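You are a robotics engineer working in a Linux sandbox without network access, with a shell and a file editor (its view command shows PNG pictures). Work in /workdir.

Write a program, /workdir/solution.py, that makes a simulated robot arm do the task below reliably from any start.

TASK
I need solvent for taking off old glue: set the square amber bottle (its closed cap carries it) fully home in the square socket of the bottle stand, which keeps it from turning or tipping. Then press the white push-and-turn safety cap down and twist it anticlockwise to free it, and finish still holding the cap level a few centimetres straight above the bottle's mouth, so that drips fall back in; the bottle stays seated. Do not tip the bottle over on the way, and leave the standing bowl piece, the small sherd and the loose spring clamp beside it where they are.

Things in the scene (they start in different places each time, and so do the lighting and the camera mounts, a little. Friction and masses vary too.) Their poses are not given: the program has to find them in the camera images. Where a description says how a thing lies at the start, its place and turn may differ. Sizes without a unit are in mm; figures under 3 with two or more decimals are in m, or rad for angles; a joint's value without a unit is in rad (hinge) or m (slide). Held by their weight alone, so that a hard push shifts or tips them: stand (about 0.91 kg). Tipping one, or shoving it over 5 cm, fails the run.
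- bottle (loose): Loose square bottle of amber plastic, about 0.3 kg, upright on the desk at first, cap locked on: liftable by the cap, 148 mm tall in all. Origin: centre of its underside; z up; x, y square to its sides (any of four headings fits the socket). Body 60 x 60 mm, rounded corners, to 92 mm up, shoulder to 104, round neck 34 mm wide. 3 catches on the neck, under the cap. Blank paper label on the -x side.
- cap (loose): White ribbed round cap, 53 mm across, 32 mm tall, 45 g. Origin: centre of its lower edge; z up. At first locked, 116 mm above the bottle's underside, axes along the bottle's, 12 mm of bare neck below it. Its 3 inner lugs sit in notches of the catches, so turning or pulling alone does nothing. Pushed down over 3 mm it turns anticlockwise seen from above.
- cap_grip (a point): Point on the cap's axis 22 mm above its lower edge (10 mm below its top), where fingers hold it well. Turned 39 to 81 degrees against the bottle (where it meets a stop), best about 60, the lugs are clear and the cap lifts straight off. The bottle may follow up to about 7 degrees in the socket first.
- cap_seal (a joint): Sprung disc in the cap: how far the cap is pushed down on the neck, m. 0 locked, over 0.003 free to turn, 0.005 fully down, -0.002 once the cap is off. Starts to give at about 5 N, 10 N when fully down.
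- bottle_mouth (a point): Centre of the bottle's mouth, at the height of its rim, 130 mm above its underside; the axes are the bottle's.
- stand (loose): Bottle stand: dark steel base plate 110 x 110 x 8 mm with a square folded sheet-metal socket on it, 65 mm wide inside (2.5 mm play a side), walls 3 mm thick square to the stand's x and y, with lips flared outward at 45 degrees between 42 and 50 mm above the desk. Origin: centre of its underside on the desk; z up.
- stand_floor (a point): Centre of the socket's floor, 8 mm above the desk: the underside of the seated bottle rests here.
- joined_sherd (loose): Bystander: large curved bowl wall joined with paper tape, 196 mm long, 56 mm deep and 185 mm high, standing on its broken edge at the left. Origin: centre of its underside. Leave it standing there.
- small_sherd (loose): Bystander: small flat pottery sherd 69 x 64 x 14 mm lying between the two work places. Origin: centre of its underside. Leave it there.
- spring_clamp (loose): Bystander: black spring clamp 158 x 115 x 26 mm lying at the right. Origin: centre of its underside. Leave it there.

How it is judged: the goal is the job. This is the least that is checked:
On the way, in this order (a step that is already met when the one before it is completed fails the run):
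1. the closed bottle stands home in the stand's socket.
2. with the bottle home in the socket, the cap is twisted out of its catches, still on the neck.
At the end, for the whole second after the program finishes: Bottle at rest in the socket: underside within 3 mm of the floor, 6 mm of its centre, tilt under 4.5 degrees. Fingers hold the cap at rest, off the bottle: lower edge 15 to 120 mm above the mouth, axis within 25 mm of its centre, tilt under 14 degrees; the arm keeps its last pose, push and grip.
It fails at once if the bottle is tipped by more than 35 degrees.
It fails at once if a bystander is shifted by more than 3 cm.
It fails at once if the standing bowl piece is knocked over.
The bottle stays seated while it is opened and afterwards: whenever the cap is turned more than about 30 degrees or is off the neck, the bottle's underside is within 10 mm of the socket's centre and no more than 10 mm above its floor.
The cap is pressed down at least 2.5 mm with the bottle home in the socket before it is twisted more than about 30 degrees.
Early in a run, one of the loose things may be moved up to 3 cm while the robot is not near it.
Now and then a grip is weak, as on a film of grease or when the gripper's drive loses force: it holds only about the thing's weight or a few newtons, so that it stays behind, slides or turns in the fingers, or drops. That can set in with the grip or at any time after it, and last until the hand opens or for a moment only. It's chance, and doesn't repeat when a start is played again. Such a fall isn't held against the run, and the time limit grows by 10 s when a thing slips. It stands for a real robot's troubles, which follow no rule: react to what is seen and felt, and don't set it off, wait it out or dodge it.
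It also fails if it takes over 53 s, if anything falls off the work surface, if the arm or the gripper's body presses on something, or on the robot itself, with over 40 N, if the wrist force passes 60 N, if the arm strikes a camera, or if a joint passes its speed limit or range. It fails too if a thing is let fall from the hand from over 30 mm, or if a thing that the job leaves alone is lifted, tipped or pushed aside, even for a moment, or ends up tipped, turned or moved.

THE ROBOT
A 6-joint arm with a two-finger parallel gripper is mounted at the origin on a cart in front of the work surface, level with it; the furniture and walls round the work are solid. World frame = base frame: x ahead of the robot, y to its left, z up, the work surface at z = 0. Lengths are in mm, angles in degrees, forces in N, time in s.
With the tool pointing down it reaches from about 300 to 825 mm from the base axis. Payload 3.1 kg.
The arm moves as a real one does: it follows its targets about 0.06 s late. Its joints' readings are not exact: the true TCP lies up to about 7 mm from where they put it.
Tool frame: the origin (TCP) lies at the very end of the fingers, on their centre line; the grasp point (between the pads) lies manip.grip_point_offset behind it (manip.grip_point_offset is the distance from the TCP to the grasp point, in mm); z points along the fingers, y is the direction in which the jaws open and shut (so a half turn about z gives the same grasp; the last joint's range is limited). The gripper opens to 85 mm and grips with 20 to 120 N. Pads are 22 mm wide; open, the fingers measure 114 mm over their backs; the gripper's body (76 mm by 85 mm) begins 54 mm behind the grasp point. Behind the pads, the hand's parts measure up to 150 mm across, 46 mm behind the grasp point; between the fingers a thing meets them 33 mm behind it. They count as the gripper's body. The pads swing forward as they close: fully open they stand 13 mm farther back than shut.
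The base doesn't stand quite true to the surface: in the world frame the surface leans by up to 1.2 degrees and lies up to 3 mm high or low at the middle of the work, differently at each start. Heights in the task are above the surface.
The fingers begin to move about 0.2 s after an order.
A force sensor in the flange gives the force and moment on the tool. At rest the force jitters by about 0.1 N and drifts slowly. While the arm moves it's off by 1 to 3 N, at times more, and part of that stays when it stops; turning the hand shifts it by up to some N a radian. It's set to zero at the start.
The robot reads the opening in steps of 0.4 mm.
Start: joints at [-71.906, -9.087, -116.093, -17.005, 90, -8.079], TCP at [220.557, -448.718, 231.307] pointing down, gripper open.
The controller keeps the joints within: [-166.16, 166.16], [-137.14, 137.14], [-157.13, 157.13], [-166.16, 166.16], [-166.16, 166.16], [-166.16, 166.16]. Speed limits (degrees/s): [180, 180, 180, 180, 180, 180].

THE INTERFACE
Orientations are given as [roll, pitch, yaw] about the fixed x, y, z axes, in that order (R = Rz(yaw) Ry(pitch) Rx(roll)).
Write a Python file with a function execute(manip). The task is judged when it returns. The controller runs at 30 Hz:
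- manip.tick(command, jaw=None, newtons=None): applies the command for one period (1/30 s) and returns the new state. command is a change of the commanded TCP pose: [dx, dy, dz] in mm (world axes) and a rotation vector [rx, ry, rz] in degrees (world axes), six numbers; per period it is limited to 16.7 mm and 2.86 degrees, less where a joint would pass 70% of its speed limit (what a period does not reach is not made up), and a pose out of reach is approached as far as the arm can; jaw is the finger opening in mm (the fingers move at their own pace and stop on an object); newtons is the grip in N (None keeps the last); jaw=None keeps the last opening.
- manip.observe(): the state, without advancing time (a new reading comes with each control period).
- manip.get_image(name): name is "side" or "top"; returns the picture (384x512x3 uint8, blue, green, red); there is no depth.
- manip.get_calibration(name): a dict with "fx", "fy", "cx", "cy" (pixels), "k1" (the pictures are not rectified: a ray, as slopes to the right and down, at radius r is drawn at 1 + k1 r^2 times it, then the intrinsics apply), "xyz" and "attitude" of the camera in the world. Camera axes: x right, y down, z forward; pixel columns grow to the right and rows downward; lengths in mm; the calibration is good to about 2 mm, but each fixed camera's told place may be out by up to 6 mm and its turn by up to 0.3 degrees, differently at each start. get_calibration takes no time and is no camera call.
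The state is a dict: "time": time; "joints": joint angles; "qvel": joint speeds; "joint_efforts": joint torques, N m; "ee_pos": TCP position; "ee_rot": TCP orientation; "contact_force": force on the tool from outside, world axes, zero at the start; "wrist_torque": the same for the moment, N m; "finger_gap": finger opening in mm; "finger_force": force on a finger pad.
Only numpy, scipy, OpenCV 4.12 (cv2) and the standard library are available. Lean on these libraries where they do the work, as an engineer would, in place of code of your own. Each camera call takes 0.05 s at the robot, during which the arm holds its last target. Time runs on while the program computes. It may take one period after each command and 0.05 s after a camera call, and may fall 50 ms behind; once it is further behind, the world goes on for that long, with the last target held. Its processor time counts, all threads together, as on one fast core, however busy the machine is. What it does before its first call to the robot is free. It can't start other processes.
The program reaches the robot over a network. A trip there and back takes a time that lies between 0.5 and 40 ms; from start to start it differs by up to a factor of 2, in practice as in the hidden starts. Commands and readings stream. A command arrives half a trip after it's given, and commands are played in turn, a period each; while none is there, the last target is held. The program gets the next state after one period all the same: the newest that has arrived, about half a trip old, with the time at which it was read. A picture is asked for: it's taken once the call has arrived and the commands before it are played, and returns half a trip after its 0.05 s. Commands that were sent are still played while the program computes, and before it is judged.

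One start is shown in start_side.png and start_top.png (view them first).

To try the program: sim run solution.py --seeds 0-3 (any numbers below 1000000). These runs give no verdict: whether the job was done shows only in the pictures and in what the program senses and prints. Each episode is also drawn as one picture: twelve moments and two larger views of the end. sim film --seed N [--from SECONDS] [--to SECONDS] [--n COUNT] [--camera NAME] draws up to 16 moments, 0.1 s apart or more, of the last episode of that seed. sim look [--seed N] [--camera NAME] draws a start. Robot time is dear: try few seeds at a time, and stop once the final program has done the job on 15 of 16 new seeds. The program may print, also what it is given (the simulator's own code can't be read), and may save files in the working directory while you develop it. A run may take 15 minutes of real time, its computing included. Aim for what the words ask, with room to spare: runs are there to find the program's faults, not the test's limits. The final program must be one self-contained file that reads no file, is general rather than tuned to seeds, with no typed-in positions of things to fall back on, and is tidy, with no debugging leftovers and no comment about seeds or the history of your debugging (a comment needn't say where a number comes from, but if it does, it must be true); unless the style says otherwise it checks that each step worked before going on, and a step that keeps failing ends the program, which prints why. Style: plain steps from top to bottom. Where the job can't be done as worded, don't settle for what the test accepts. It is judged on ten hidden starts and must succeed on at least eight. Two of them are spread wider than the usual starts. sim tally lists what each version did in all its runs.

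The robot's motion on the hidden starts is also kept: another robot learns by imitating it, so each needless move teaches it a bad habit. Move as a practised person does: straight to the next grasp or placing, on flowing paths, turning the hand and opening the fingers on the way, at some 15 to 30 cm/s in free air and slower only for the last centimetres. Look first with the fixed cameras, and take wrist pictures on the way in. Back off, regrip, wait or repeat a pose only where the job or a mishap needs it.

View /workdir/start_side.png

View /workdir/start_top.png

```bash
cd /workdir; ls -la; sim --help; sim run --help; sim look --help; sim film --help; nproc; python3 -c "import cv2,scipy,numpy;print(cv2.__version__,scipy.__version__,numpy.__version__)"
```

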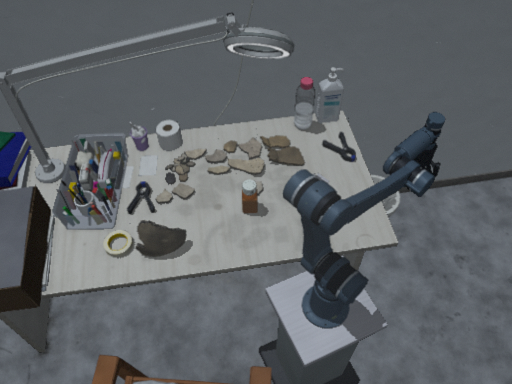

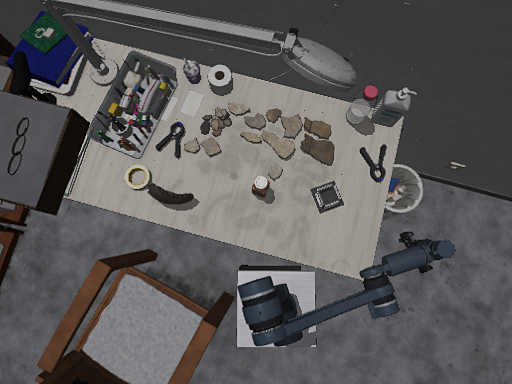

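```text
total 600
drwxr-xr-x  3 agent agent   4096 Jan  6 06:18 .
drwxr-xr-x 23 root  root    4096 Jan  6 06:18 ..
drwxr-xr-x  2 agent agent   4096 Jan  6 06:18 pics
-rw-r--r--  1 agent agent 271918 Jan  1  1970 start_side.png
-rw-r--r--  1 agent agent 323612 Jan  1  1970 start_top.png
usage: sim [-h] {run,look,film,tally} ...

positional arguments:
  {run,look,film,tally}

options:
  -h, --help            show this help message and exit
usage: sim run [-h] [--seeds SEEDS] [--film] program

positional arguments:
  program

options:
  -h, --help     show this help message and exit
  --seeds SEEDS
  --film
usage: sim look [-h] [--seed SEED] [--camera CAMERA]

options:
  -h, --help       show this help message and exit
  --seed SEED
  --camera CAMERA
usage: sim film [-h] [--seed SEED] [--from START] [--to STOP] [--n N]
                [--camera CAMERA]

options:
  -h, --help       show this help message and exit
  --seed SEED
  --from START
  --to STOP
  --n N
  --camera CAMERA
4
4.12.0 1.16.1 2.3.5
```

```bash
cd /workdir; mkdir -p data; cat > probe.py <<'E'
import cv2, numpy as np, pickle, time, os
def execute(manip):
    s=manip.observe(); print(s); print(manip.grip_point_offset, [a for a in dir(manip) if not a.startswith('_')])
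    d={}
    for n in ('top','side'):
        d[n]=manip.get_image(n); d[n+'_cal']=manip.get_calibration(n); print(n,d[n+'_cal'])
    d['s']=s
    try: print(manip.get_calibration('wrist'))
    except Exception as e: print(e)
    pickle.dump(d,open('/workdir/data/p_%d.pkl'%int(d['top'].astype(int).sum()),'wb'))
E
sim run probe.py --seeds 0-1; sim look --seed 2; ls -la pics data; sim tally
```

```text
seed 0: ran (1.4 s)
  peaks (forces smoothed over 0.04 s; joint_speed as a share of its limit): {'wrist_N': 0.06, 'joint_speed': 0.0}
  printed:
    {'time': 0.0, 'joints': array([ -71.79649795,   -9.08112565, -116.47554602,  -16.58446024,
             90.13891553,   -8.07948262]), 'qvel': array([ 0.08415439, -0.10100818, -0.17192017, -0.09117834, -0.16215591,
           -0.0092412 ]), 'joint_efforts': array([-8.47646428e-02, -2.31711365e+01,  1.82615752e+01, -4.43143559e+00,
           -2.56104087e-03,  4.72201553e-03]), 'ee_pos': array([ 220.70548451, -444.33168553,  226.09133523]), 'ee_rot': array([-179.74861954,    0.78239597,  -63.71628086]), 'contact_force': array([0., 0., 0.]), 'wrist_torque': array([-7.29587971e-05, -1.02655358e-03,  6.20972939e-04]), 'finger_force': 0.0, 'finger_gap': 85.55699999999999}
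    18.700000000000003 ['IKError', 'get_calibration', 'get_image', 'grip_point_offset', 'observe', 'tick']
    top {'fx': 384.4076138276887, 'fy': 384.4076138276887, 'cx': 255.6142751120202, 'cy': 191.28943575814566, 'k1': -0.02429138133061663, 'xyz': array([ 188.70373624,   68.8485665 , 1585.87732168]), 'attitude': array([-168.50225231,    0.57799065,  -90.21392819])}
    side {'fx': 457.3584869002241, 'fy': 457.3584869002241, 'cx': 249.25337655900296, 'cy': 190.7094425187951, 'k1': -0.08805589454933278, 'xyz': array([-501.45902947,  482.78824629, 1479.79168119]), 'attitude': array([-142.41634087,    1.23142114, -115.42432952])}
    cameras: side, top
seed 1: ran (1.4 s)
  peaks (forces smoothed over 0.04 s; joint_speed as a share of its limit): {'wrist_N': 0.03, 'joint_speed': 0.0}
  printed:
    {'time': 0.0, 'joints': array([ -72.16901968,   -9.08053313, -116.47600142,  -16.57552856,
             90.02282474,   -8.07851217]), 'qvel': array([-0.07486762, -0.02354419, -0.1580376 ,  0.01652589,  0.16676314,
            0.12131344]), 'joint_efforts': array([ 2.40997489e-01, -2.33591255e+01,  1.82422007e+01, -4.42952901e+00,
            2.88275878e-02,  1.12525844e-02]), 'ee_pos': array([ 217.35134203, -445.86389231,  226.0494145 ]), 'ee_rot': array([-179.86216808,    0.80859491,  -64.08969822]), 'contact_force': array([0., 0., 0.]), 'wrist_torque': array([0.01189834, 0.00793177, 0.00448343]), 'finger_force': 0.0, 'finger_gap': 85.55699999999999}
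    18.700000000000003 ['IKError', 'get_calibration', 'get_image', 'grip_point_offset', 'observe', 'tick']
    top {'fx': 384.4076138276887, 'fy': 384.4076138276887, 'cx': 255.6142751120202, 'cy': 191.28943575814566, 'k1': -0.02429138133061663, 'xyz': array([ 214.10919583,   77.5419501 , 1582.9758227 ]), 'attitude': array([-170.64955407,   -0.19813178,  -91.08693575])}
    side {'fx': 457.3584869002241, 'fy': 457.3584869002241, 'cx': 249.25337655900296, 'cy': 190.7094425187951, 'k1': -0.08805589454933278, 'xyz': array([-459.48976093,  505.870861  , 1510.4049083 ]), 'attitude': array([-143.82700327,   -0.24610921, -116.10657234])}
    cameras: side, top
2 run
picture: /workdir/pics/look_1.png
data:
total 2320
drwxr-xr-x 2 agent agent    4096 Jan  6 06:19 .
drwxr-xr-x 4 agent agent    4096 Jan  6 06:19 ..
-rw-r--r-- 1 agent agent 1180907 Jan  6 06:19 p_51888819.pkl
-rw-r--r-- 1 agent agent 1180907 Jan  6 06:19 p_54134945.pkl

pics:
total 280
drwxr-xr-x 2 agent agent   4096 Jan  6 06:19 .
drwxr-xr-x 4 agent agent   4096 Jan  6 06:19 ..
-rw-r--r-- 1 agent agent 275876 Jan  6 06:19 look_1.png
version 1, probe.py: 2 runs, on seeds 0-1; peak wrist force 0 N, highest fall 0 mm, largest shift of a thing to be left alone 0 mm
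The program as it stands hasn't run.
```

```bash
cd /workdir; for s in 3 4 5 6 7 8; do sim look --seed $s --camera top; done; sim look --seed 3 --camera side; ls pics; python3 -c "
import cv2,glob,pickle,numpy as np
for f in sorted(glob.glob('pics/*')): print(f,cv2.imread(f).shape)
r=[]
for f in sorted(glob.glob('data/p_*')):
    d=pickle.load(open(f,'rb'))
    r.append(np.hstack([cv2.resize(d[n][120:260,190:390],None,fx=5,fy=5,interpolation=cv2.INTER_CUBIC) for n in ('top','side')]))
cv2.imwrite('v.png',np.vstack(r))
"
```

View /workdir/v.png

```text
picture: /workdir/pics/look_2.png
picture: /workdir/pics/look_3.png
picture: /workdir/pics/look_4.png
picture: /workdir/pics/look_5.png
picture: /workdir/pics/look_6.png
picture: /workdir/pics/look_7.png
picture: /workdir/pics/look_8.png
look_1.png
look_2.png
look_3.png
look_4.png
look_5.png
look_6.png
look_7.png
look_8.png
pics/look_1.png (384, 512, 3)
pics/look_2.png (384, 512, 3)
pics/look_3.png (384, 512, 3)
pics/look_4.png (384, 512, 3)
pics/look_5.png (384, 512, 3)
pics/look_6.png (384, 512, 3)
pics/look_7.png (384, 512, 3)
pics/look_8.png (384, 512, 3)
```

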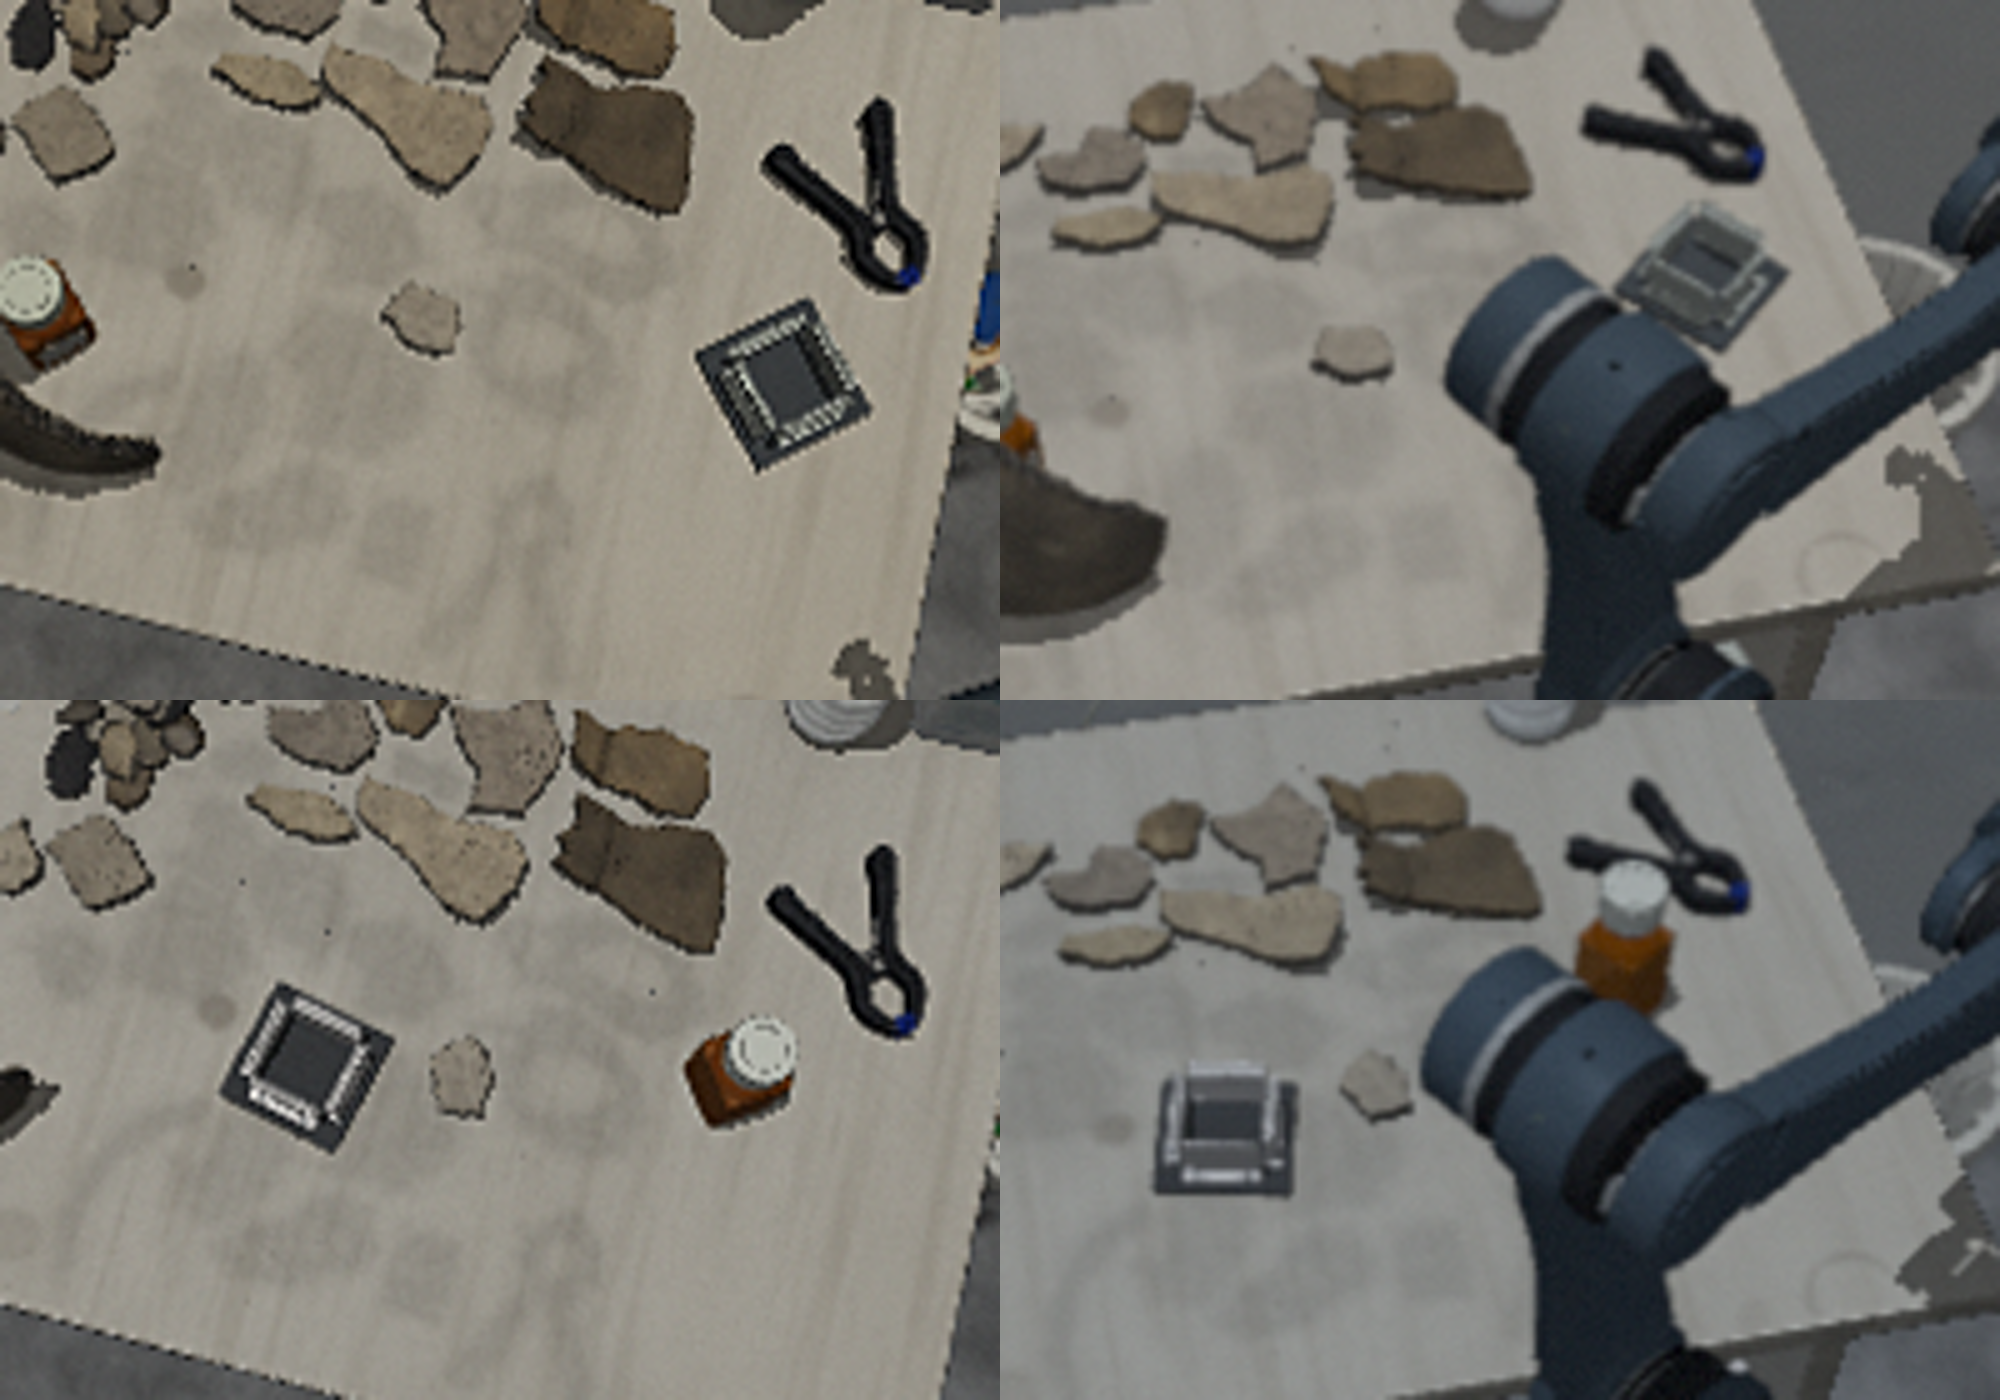

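```bash
cd /workdir; for s in $(seq 9 26); do sim look --seed $s --camera top >/dev/null; done; python3 -c "
import cv2,glob,pickle,numpy as np
ids=[2,3,4,5,6,7]+list(range(9,27))
r=[cv2.resize(cv2.imread('pics/look_%d.png'%i)[110:270,120:410],None,fx=1.7,fy=1.7,interpolation=cv2.INTER_CUBIC) for i in ids]
cv2.imwrite('v.png',np.vstack([np.hstack(r[i:i+4]) for i in range(0,24,4)]))
"
```

View /workdir/v.png

View /workdir/pics/look_1.png

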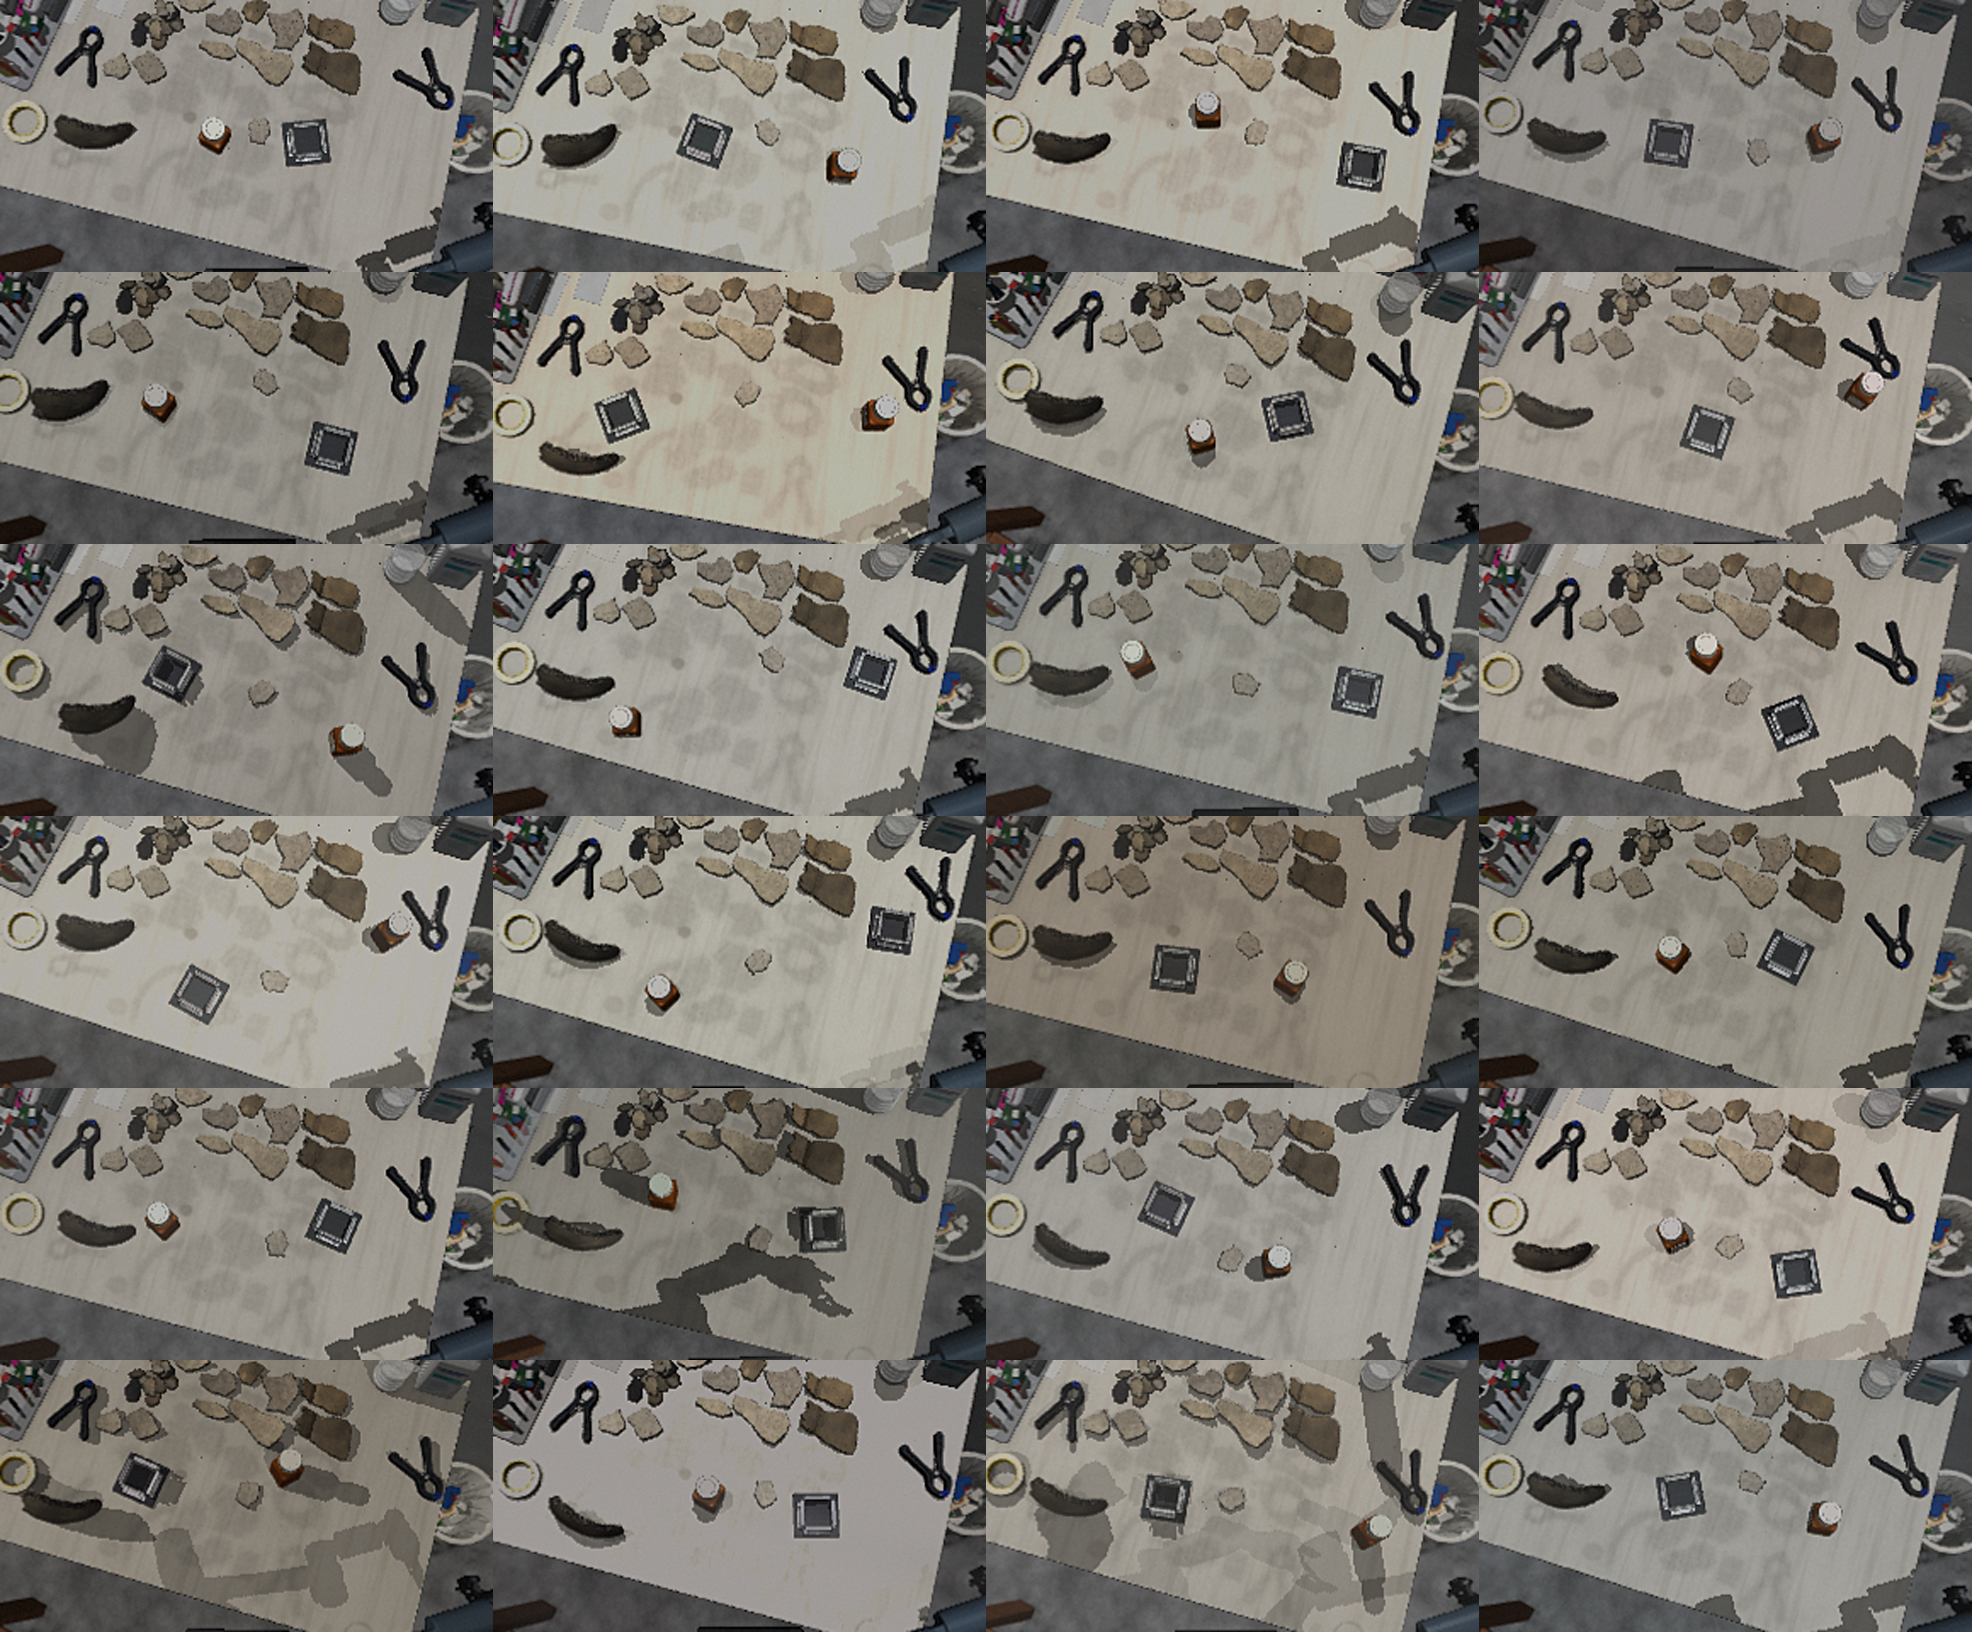

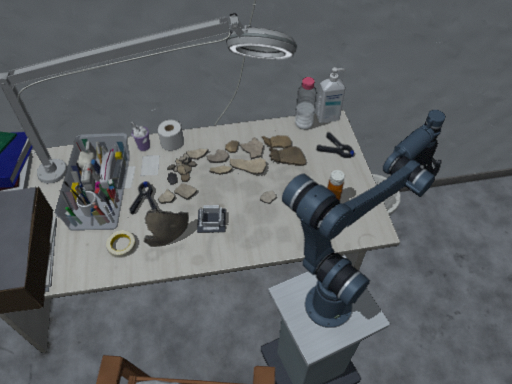

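```bash
cd /workdir; for s in $(seq 3 14); do sim look --seed $s --camera side >/dev/null; done; python3 -c "
import cv2,glob,pickle,numpy as np
def amb(im):
    f=cv2.GaussianBlur(im.astype(np.float32),(0,0),1.5); a=(f[...,2]-f[...,0])/(f.sum(2)+40); a[:140]=0;a[:,:170]=0;a[:,385:]=0;a[260:]=0
    y,x=np.unravel_index(a.argmax(),a.shape); return cv2.resize(np.clip(im[y-24:y+20,x-20:x+20]*1.3,0,255).astype(np.uint8),None,fx=8,fy=8,interpolation=cv2.INTER_NEAREST)
r=[amb(cv2.imread('pics/look_%d.png'%i)) for i in [2,3,4,5,6,7,9,10,11,12,13,14]+list(range(27,39))]
cv2.imwrite('v.png',np.vstack([np.hstack(r[i:i+6]) for i in range(0,24,6)]))
"
```

View /workdir/v.png

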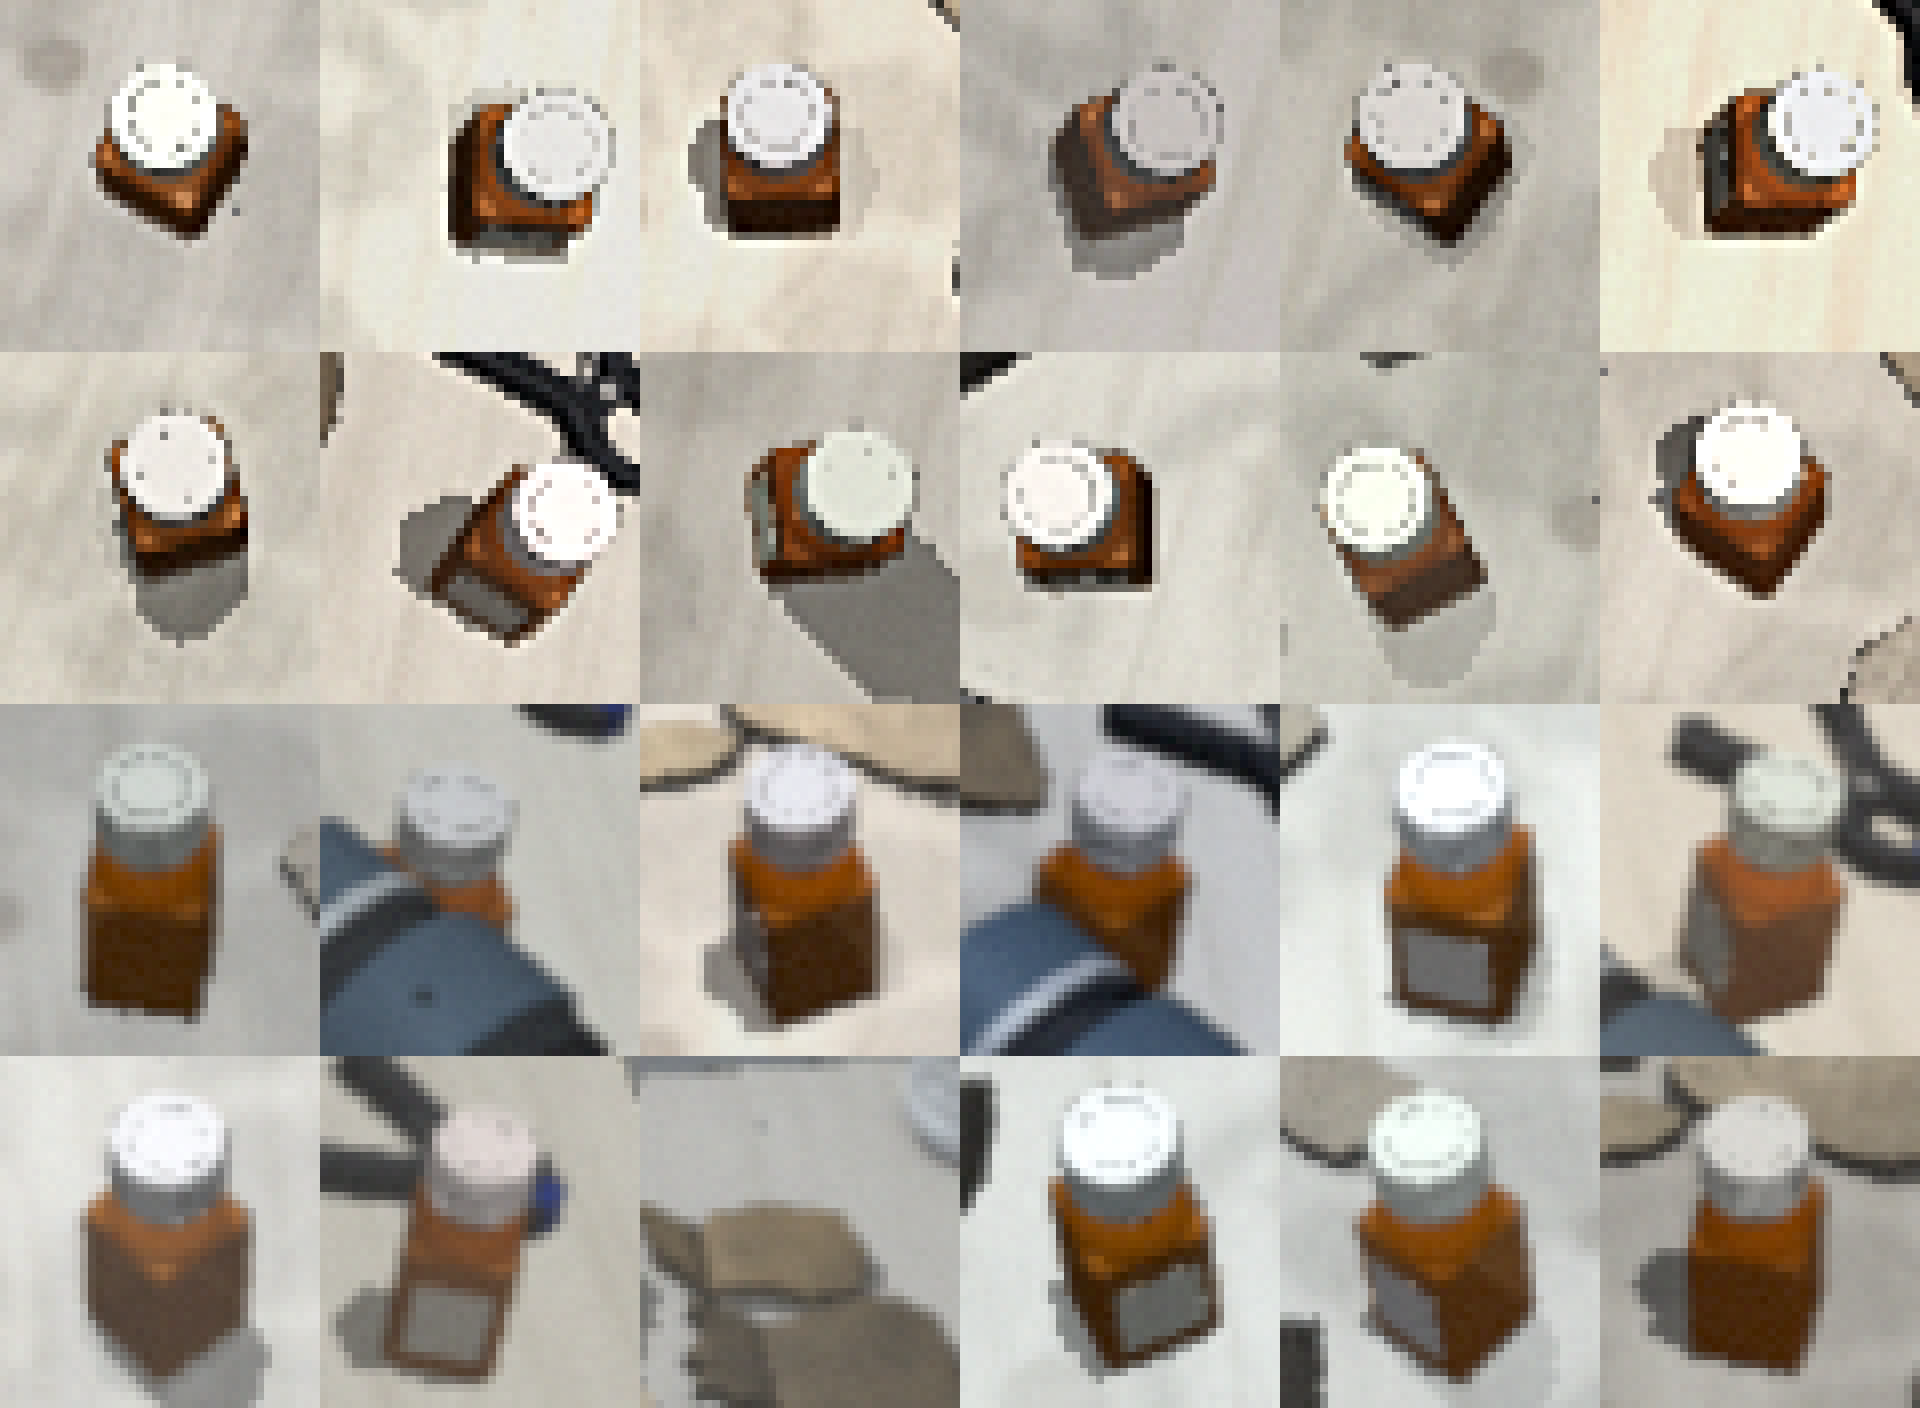

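```bash
cd /workdir; cat > vis.py <<'E'
import cv2, numpy as np
from scipy.optimize import least_squares
from scipy.spatial.transform import Rotation as Rot

def rz(deg):
    return Rot.from_euler("z", deg, degrees=True).as_matrix()

class View:
    def __init__(self, image, cal):
        self.image = image.astype(np.float32)
        self.cal = cal
        self.pos = np.asarray(cal["xyz"], float)
        self.rot = Rot.from_euler("xyz", cal["attitude"], degrees=True).as_matrix()
        self.focal = np.array([cal["fx"], cal["fy"]])
        self.centre = np.array([cal["cx"], cal["cy"]])
    def project(self, points):
        p = (np.asarray(points, float) - self.pos) @ self.rot
        s = p[..., :2] / p[..., 2:]
        return s * (1 + self.cal["k1"] * (s * s).sum(-1, keepdims=True)) * self.focal + self.centre
    def lift(self, pixels, z):
        d = (np.asarray(pixels, float) - self.centre) / self.focal
        s = d
        for _ in range(5):
            s = d / (1 + self.cal["k1"] * (s * s).sum(-1, keepdims=True))
        ray = np.concatenate([s, np.ones_like(s[..., :1])], -1) @ self.rot.T
        return self.pos + ray * (z - self.pos[2]) / ray[..., 2:]

def ring(r, z, n=16):
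    a = np.arange(n) * 2 * np.pi / n
    return np.c_[r * np.cos(a), r * np.sin(a), np.full(n, z)]
def square(h, z, corner=0.0):
    a = np.radians([0, 45, 90])
    q = np.c_[h - corner + corner * np.cos(a), h - corner + corner * np.sin(a), np.full(3, z)]
    return np.vstack([q @ rz(90 * k).T for k in range(4)])
def four(points, normal):
    return [(np.array(points, float) @ rz(90 * k).T, rz(90 * k) @ normal) for k in range(4)]
UP = np.array([0, 0, 1.0])
def bottle_model(c=6):
    body = [(np.vstack([square(30, 0, c), square(30, 92, c)]), None)]
    body += four([[30, -28, 0], [30, 28, 0], [30, 28, 92], [30, -28, 92]], [1, 0, 0])
    body += four([[30, -22, 16], [30, 22, 16], [30, 22, 74], [30, -22, 74]], [1, 0, 0])
    body += [(np.vstack([square(30, 92, c), ring(17, 104)]), None)]
    body += four([[30, -28, 92], [30, 28, 92], [14, 12, 104], [14, -12, 104]], [.6, 0, .8])
    body += [(np.vstack([ring(26.5, 116), ring(26.5, 148)]), None), (ring(26.5, 148), None)]
    return body
def stand_model(lip=43):
    m = [(np.vstack([square(55, 0), square(55, 8)]), None), (square(55, 8), None), (square(32.5, 8), None)]
    m += four([[32.5, -32.5, 8], [32.5, 32.5, 8], [32.5, 32.5, 42], [32.5, -32.5, 42]], [-1, 0, 0])
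    m += four([[35.5, -35.5, 8], [35.5, 35.5, 8], [35.5, 35.5, 42], [35.5, -35.5, 42]], [1, 0, 0])
    m += four([[32.5, -33, 42], [32.5, 33, 42], [lip, 33, 50], [lip, -33, 50]], [0, 0, 1])
    return m
BOTTLE, STAND = bottle_model(), stand_model()
SS = 4
class Matcher:
    SECTORS = 12
    def __init__(self, view, model, origin, rot, margin=4):
        self.view = view
        eye = rot.T @ (view.pos - origin)
        faces = [p for p, n in model if n is None or (eye - p.mean(0)) @ n > 0]
        self.points = np.vstack(faces)
        self.splits = np.cumsum([len(p) for p in faces])[:-1]
        self.n = len(faces) + self.SECTORS
        px = view.project(self.points @ rot.T + origin)
        self.lo = np.maximum(np.floor(px.min(0)).astype(int) - margin - 1, 0)
        hi = np.minimum(np.ceil(px.max(0)).astype(int) + margin + 2, view.image.shape[1::-1])
        w, h = hi - self.lo
        v, u = np.mgrid[:h, :w]
        sector = ((np.arctan2(v - h / 2, u - w / 2) / (2 * np.pi) % 1) * self.SECTORS).astype(np.uint8)
        self.back = sector.repeat(SS, 0).repeat(SS, 1)
        inside = cv2.resize((self.draw(origin, rot) >= self.SECTORS).astype(np.uint8), (w, h), interpolation=cv2.INTER_AREA)
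        self.used = cv2.dilate(inside, cv2.getStructuringElement(cv2.MORPH_ELLIPSE, (2 * margin + 1,) * 2)).ravel() > 0
        self.cell = (v * w + u).repeat(SS, 0).repeat(SS, 1).ravel() * self.n
        self.shape = (h, w)
        crop = view.image[self.lo[1]:hi[1], self.lo[0]:hi[0]].reshape(-1, 3)[self.used]
        grey = crop.mean(1, keepdims=True)
        self.seen = (grey + 2.5 * (crop - grey)) / np.percentile(grey, 85)
        self.weight = np.ones((len(crop), 1))
    def draw(self, origin, rot):
        px = (self.view.project(self.points @ rot.T + origin) - self.lo + 0.5) * SS - 0.5
        labels = self.back.copy()
        for k, p in enumerate(np.split(np.round(px * 16).astype(np.int32), self.splits)):
            cv2.fillConvexPoly(labels, cv2.convexHull(p), self.SECTORS + k, cv2.LINE_8, 4)
        return labels
    def misfit(self, origin, rot):
        cover = np.bincount(self.cell + self.draw(origin, rot).ravel(), minlength=len(self.used) * self.n)
        cover = cover.reshape(-1, self.n)[self.used] / SS ** 2
        a = cover * self.weight
        colours = np.linalg.solve(a.T @ cover + 1e-3 * np.eye(self.n), a.T @ self.seen)
        return cover @ colours - self.seen

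def fit(views, model, pose, z=0.0, rounds=6, margin=4, scale=0.2):
    pose = np.array(pose, float)
    steps = np.array([1.5, 1.5, 3.0])
    place = lambda p: (np.array([p[0], p[1], z]), rz(p[2]))
    for it in range(rounds):
        if it % 3 == 0:
            ms = [Matcher(v, model, *place(pose), margin) for v in views]
        for m in ms:
            m.weight = 1 / (1 + (m.misfit(*place(pose)) ** 2).mean(1, keepdims=True) / scale ** 2)
        res = lambda p: np.concatenate([(m.misfit(*place(p)) * np.sqrt(m.weight)).ravel() for m in ms])
        J = np.stack([(res(pose + d) - res(pose - d)) / 2 for d in np.diag(steps)], 1)
        step = np.clip(np.linalg.lstsq(J, -res(pose), rcond=None)[0] * 1.3, -3, 3)
        pose += step * steps
    cost = np.mean([np.log1p((m.misfit(*place(pose)) ** 2).mean(1) / scale ** 2).mean() for m in ms])
    return pose, cost

def amber(view):
    f = cv2.GaussianBlur(view.image, (0, 0), 1.0)
    b, g, r = cv2.split(f)
    return ((r - g > 0.22 * r + 4) & (g >= b - 3) & (r - b > 0.4 * r)).astype(np.uint8)

def in_reach(p):
    r = np.hypot(p[..., 0], p[..., 1])
    return (r > 280) & (r < 850) & (p[..., 0] > 150) & (abs(p[..., 1]) < 520)

def find_bottle(view):
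    n, lab, st, cen = cv2.connectedComponentsWithStats(cv2.dilate(amber(view), np.ones((3, 3), np.uint8)))
    w = view.lift(cen, 65)
    area = st[:, 4] * in_reach(w); area[0] = 0
    k = area.argmax()
    p = w[k, :2]
    tries = [fit([view], BOTTLE, [*p, y], rounds=6) for y in (0, 30, 60)]
    return fit([view], BOTTLE, min(tries, key=lambda t: t[1])[0], margin=3), tries, np.sort(area)[-2:]

GRID = np.stack(np.meshgrid(np.arange(100, 900, 4.), np.arange(-600, 600, 4.)), -1)
def plan(view, z):
    px = view.project(np.dstack([GRID, np.full(GRID.shape[:2], z)])).astype(np.float32)
    return cv2.remap(view.image, px, None, cv2.INTER_LINEAR)
def find_stand(view):
    g = np.log(plan(view, 15).mean(2) + 20)
    v, u = np.mgrid[-21:22, -21:22] * 4.0
    best = []
    for yaw in range(0, 90, 10):
        c, s = np.cos(np.radians(yaw)), np.sin(np.radians(yaw))
        d = np.maximum(abs(c * u + s * v), abs(c * v - s * u))
        t = np.select([d < 28, d < 42, d < 56], [0, .55, 0], 1).astype(np.float32)
        sc = cv2.matchTemplate(g, cv2.GaussianBlur(t, (0, 0), 1), cv2.TM_CCOEFF_NORMED)
        best.append(sc * in_reach(GRID[21:-21, 21:-21]))
    best = np.array(best)
    k, i, j = np.unravel_index(best.argmax(), best.shape)
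    top = best.max(); best[:, max(i-15,0):i+15, max(j-15,0):j+15] = 0
    return fit([view], STAND, [*GRID[i + 21, j + 21], 10 * k], margin=3), top, best.max()

def overlay(view, model, origin, rot, k=8, half=26):
    c = np.round(view.project(origin + [0, 0, 50 if model is BOTTLE else 10])).astype(int) - half
    im = cv2.resize(np.clip(view.image[c[1]:c[1] + 2 * half, c[0]:c[0] + 2 * half] * 1.3, 0, 255).astype(np.uint8), None, fx=k, fy=k, interpolation=cv2.INTER_CUBIC)
    eye = rot.T @ (view.pos - origin)
    for p, n in model:
        if n is None or (eye - p.mean(0)) @ n > 0:
            q = ((view.project(p @ rot.T + origin) - c + .5) * k - .5).astype(np.int32)
            cv2.polylines(im, [cv2.convexHull(q)], True, (0, 255, 0), 1)
    return im
E
cat > t1.py <<'E'
from vis import *
import pickle,glob,time
np.set_printoptions(precision=2,suppress=True)
cal=pickle.load(open(glob.glob('data/p_*')[0],'rb'))['top_cal']
r=[]
for i in [2,3,4,5,6,7]+list(range(9,27)):
    v=View(cv2.imread('pics/look_%d.png'%i),cal)
    t=time.process_time(); (b,c),tr,ar=find_bottle(v); t1=time.process_time(); (s,cs),a,a2=find_stand(v); t2=time.process_time()
    print(i,b,round(c,3),[(round(x[0][2]%90,1).item(),round(x[1],2).item()) for x in tr],ar,'|',s,round(cs,3),round(a,2),round(a2,2),round(t1-t,2),round(t2-t1,2))
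    r+=[overlay(v,BOTTLE,np.r_[b[:2],0],rz(b[2]),6,20),overlay(v,STAND,np.r_[s[:2],0],rz(s[2]),6,20)]
cv2.imwrite('v.png',np.vstack([np.hstack(r[i:i+8]) for i in range(0,48,8)]))
E
python3 t1.py
```

View /workdir/v.png

```text
2 [194.07 509.2   18.21] 0.308 [(12.9, 0.33), (23.1, 0.33), (64.1, 0.45)] [167 208] | [ 460.36 -114.64    4.64] 0.308 0.8 0.58 0.17 0.1
3 [ 393.74 -205.85   73.96] 0.416 [(88.1, 0.45), (29.6, 0.57), (68.5, 0.44)] [ 15 172] | [469.29 115.02  68.4 ] 0.266 0.8 0.61 0.15 0.08
4 [516.03  90.2   -0.84] 0.559 [(89.0, 0.5), (28.4, 0.69), (67.6, 0.66)] [  9 153] | [ 397.67 -281.86   78.77] 0.305 0.79 0.61 0.13 0.07
5 [ 467.12 -202.41   15.9 ] 0.2 [(9.0, 0.29), (19.0, 0.28), (68.3, 0.39)] [  0 130] | [464.25 168.15  80.65] 0.222 0.84 0.61 0.14 0.07
6 [481.82 232.91  56.37] 0.422 [(85.0, 0.51), (36.5, 0.49), (55.9, 0.42)] [  9 180] | [ 376.79 -173.1    74.39] 0.267 0.81 0.6 0.15 0.09
7 [ 449.74 -295.83   -1.43] 0.341 [(1.0, 0.48), (22.9, 0.56), (65.8, 0.5)] [  0 196] | [465.9  316.08  20.28] 0.317 0.8 0.59 0.16 0.07
9 [371.93 106.86  64.1 ] 0.645 [(6.5, 0.57), (22.0, 0.57), (60.2, 0.57)] [  0 123] | [ 456.84 -103.04   10.83] 0.308 0.79 0.61 0.14 0.07
10 [ 507.88 -299.04   50.73] 0.251 [(0.8, 0.53), (34.9, 0.47), (49.3, 0.34)] [  9 158] | [421.12  74.06  70.27] 0.258 0.81 0.57 0.15 0.09
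11 [ 324.34 -192.92    3.53] 0.33 [(88.8, 0.42), (30.5, 0.55), (66.1, 0.49)] [  0 169] | [499.18 211.96  60.93] 0.323 0.79 0.6 0.13 0.08
12 [370.03 290.74   0.14] 0.45 [(0.0, 0.39), (22.9, 0.5), (67.9, 0.52)] [  0 151] | [ 485.48 -289.01   69.66] 0.488 0.66 0.6 0.14 0.07
13 [508.92 249.08  26.51] 0.453 [(13.4, 0.45), (26.9, 0.41), (53.8, 0.5)] [  0 101] | [ 444.87 -273.8    76.53] 0.269 0.79 0.6 0.12 0.07
14 [526.46  78.2   46.53] 0.482 [(0.3, 0.53), (43.5, 0.48), (53.1, 0.49)] [  0 214] | [ 372.05 -123.89   20.02] 0.331 0.81 0.56 0.12 0.06
15 [ 514.   -314.5    30.05] 0.188 [(7.1, 0.43), (29.1, 0.34), (51.2, 0.43)] [ 0 97] | [378.3  145.71  59.79] 0.183 0.86 0.64 0.13 0.07
16 [363.79 201.19  36.49] 0.711 [(89.1, 0.74), (36.0, 0.62), (48.7, 0.62)] [  0 130] | [ 527.47 -344.2    79.37] 0.283 0.79 0.59 0.12 0.07
17 [ 396.94 -100.39   58.76] 0.491 [(85.0, 0.56), (32.5, 0.57), (58.8, 0.52)] [  9 112] | [440.93 170.25  82.22] 0.206 0.84 0.61 0.13 0.08
18 [458.61 152.06  53.49] 0.507 [(82.9, 0.6), (41.9, 0.51), (53.5, 0.46)] [ 12 185] | [ 465.47 -116.24   62.22] 0.324 0.81 0.57 0.13 0.07
19 [472.76 222.8   46.49] 0.473 [(0.0, 0.56), (41.4, 0.44), (48.3, 0.43)] [  9 105] | [ 471.81 -182.47   64.26] 0.313 0.78 0.59 0.15 0.08
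20 [538.91 207.8   -7.19] 0.421 [(82.3, 0.39), (24.2, 0.44), (75.0, 0.41)] [  0 190] | [ 461.86 -171.79    0.95] 0.393 0.66 0.57 0.14 0.07
21 [364.51 -71.28   2.57] 0.516 [(89.0, 0.51), (24.5, 0.52), (68.6, 0.63)] [18 89] | [520.68 191.24  65.02] 0.238 0.78 0.59 0.11 0.07
22 [437.86 151.3   24.83] 0.505 [(0.3, 0.68), (25.2, 0.48), (56.9, 0.65)] [  9 110] | [ 354.93 -136.61    7.12] 0.254 0.83 0.59 0.12 0.08
23 [526.89 -57.47  29.18] 0.437 [(8.4, 0.43), (28.9, 0.42), (55.9, 0.49)] [  9 210] | [524.87 287.18  64.57] 0.353 0.72 0.56 0.13 0.07
24 [451.15 104.89  62.15] 0.575 [(89.3, 0.59), (31.3, 0.57), (61.2, 0.56)] [26 50] | [ 429.09 -154.96   -0.37] 0.266 0.78 0.61 0.12 0.06
25 [ 380.74 -290.5    30.4 ] 0.218 [(3.7, 0.44), (29.3, 0.36), (58.1, 0.42)] [  0 100] | [475.13 192.29  80.  ] 0.265 0.83 0.61 0.15 0.08
26 [ 412.76 -195.69   77.64] 0.246 [(87.4, 0.41), (28.8, 0.45), (70.5, 0.36)] [  0 139] | [482.3  139.13   8.84] 0.266 0.8 0.6 0.14 0.08
```

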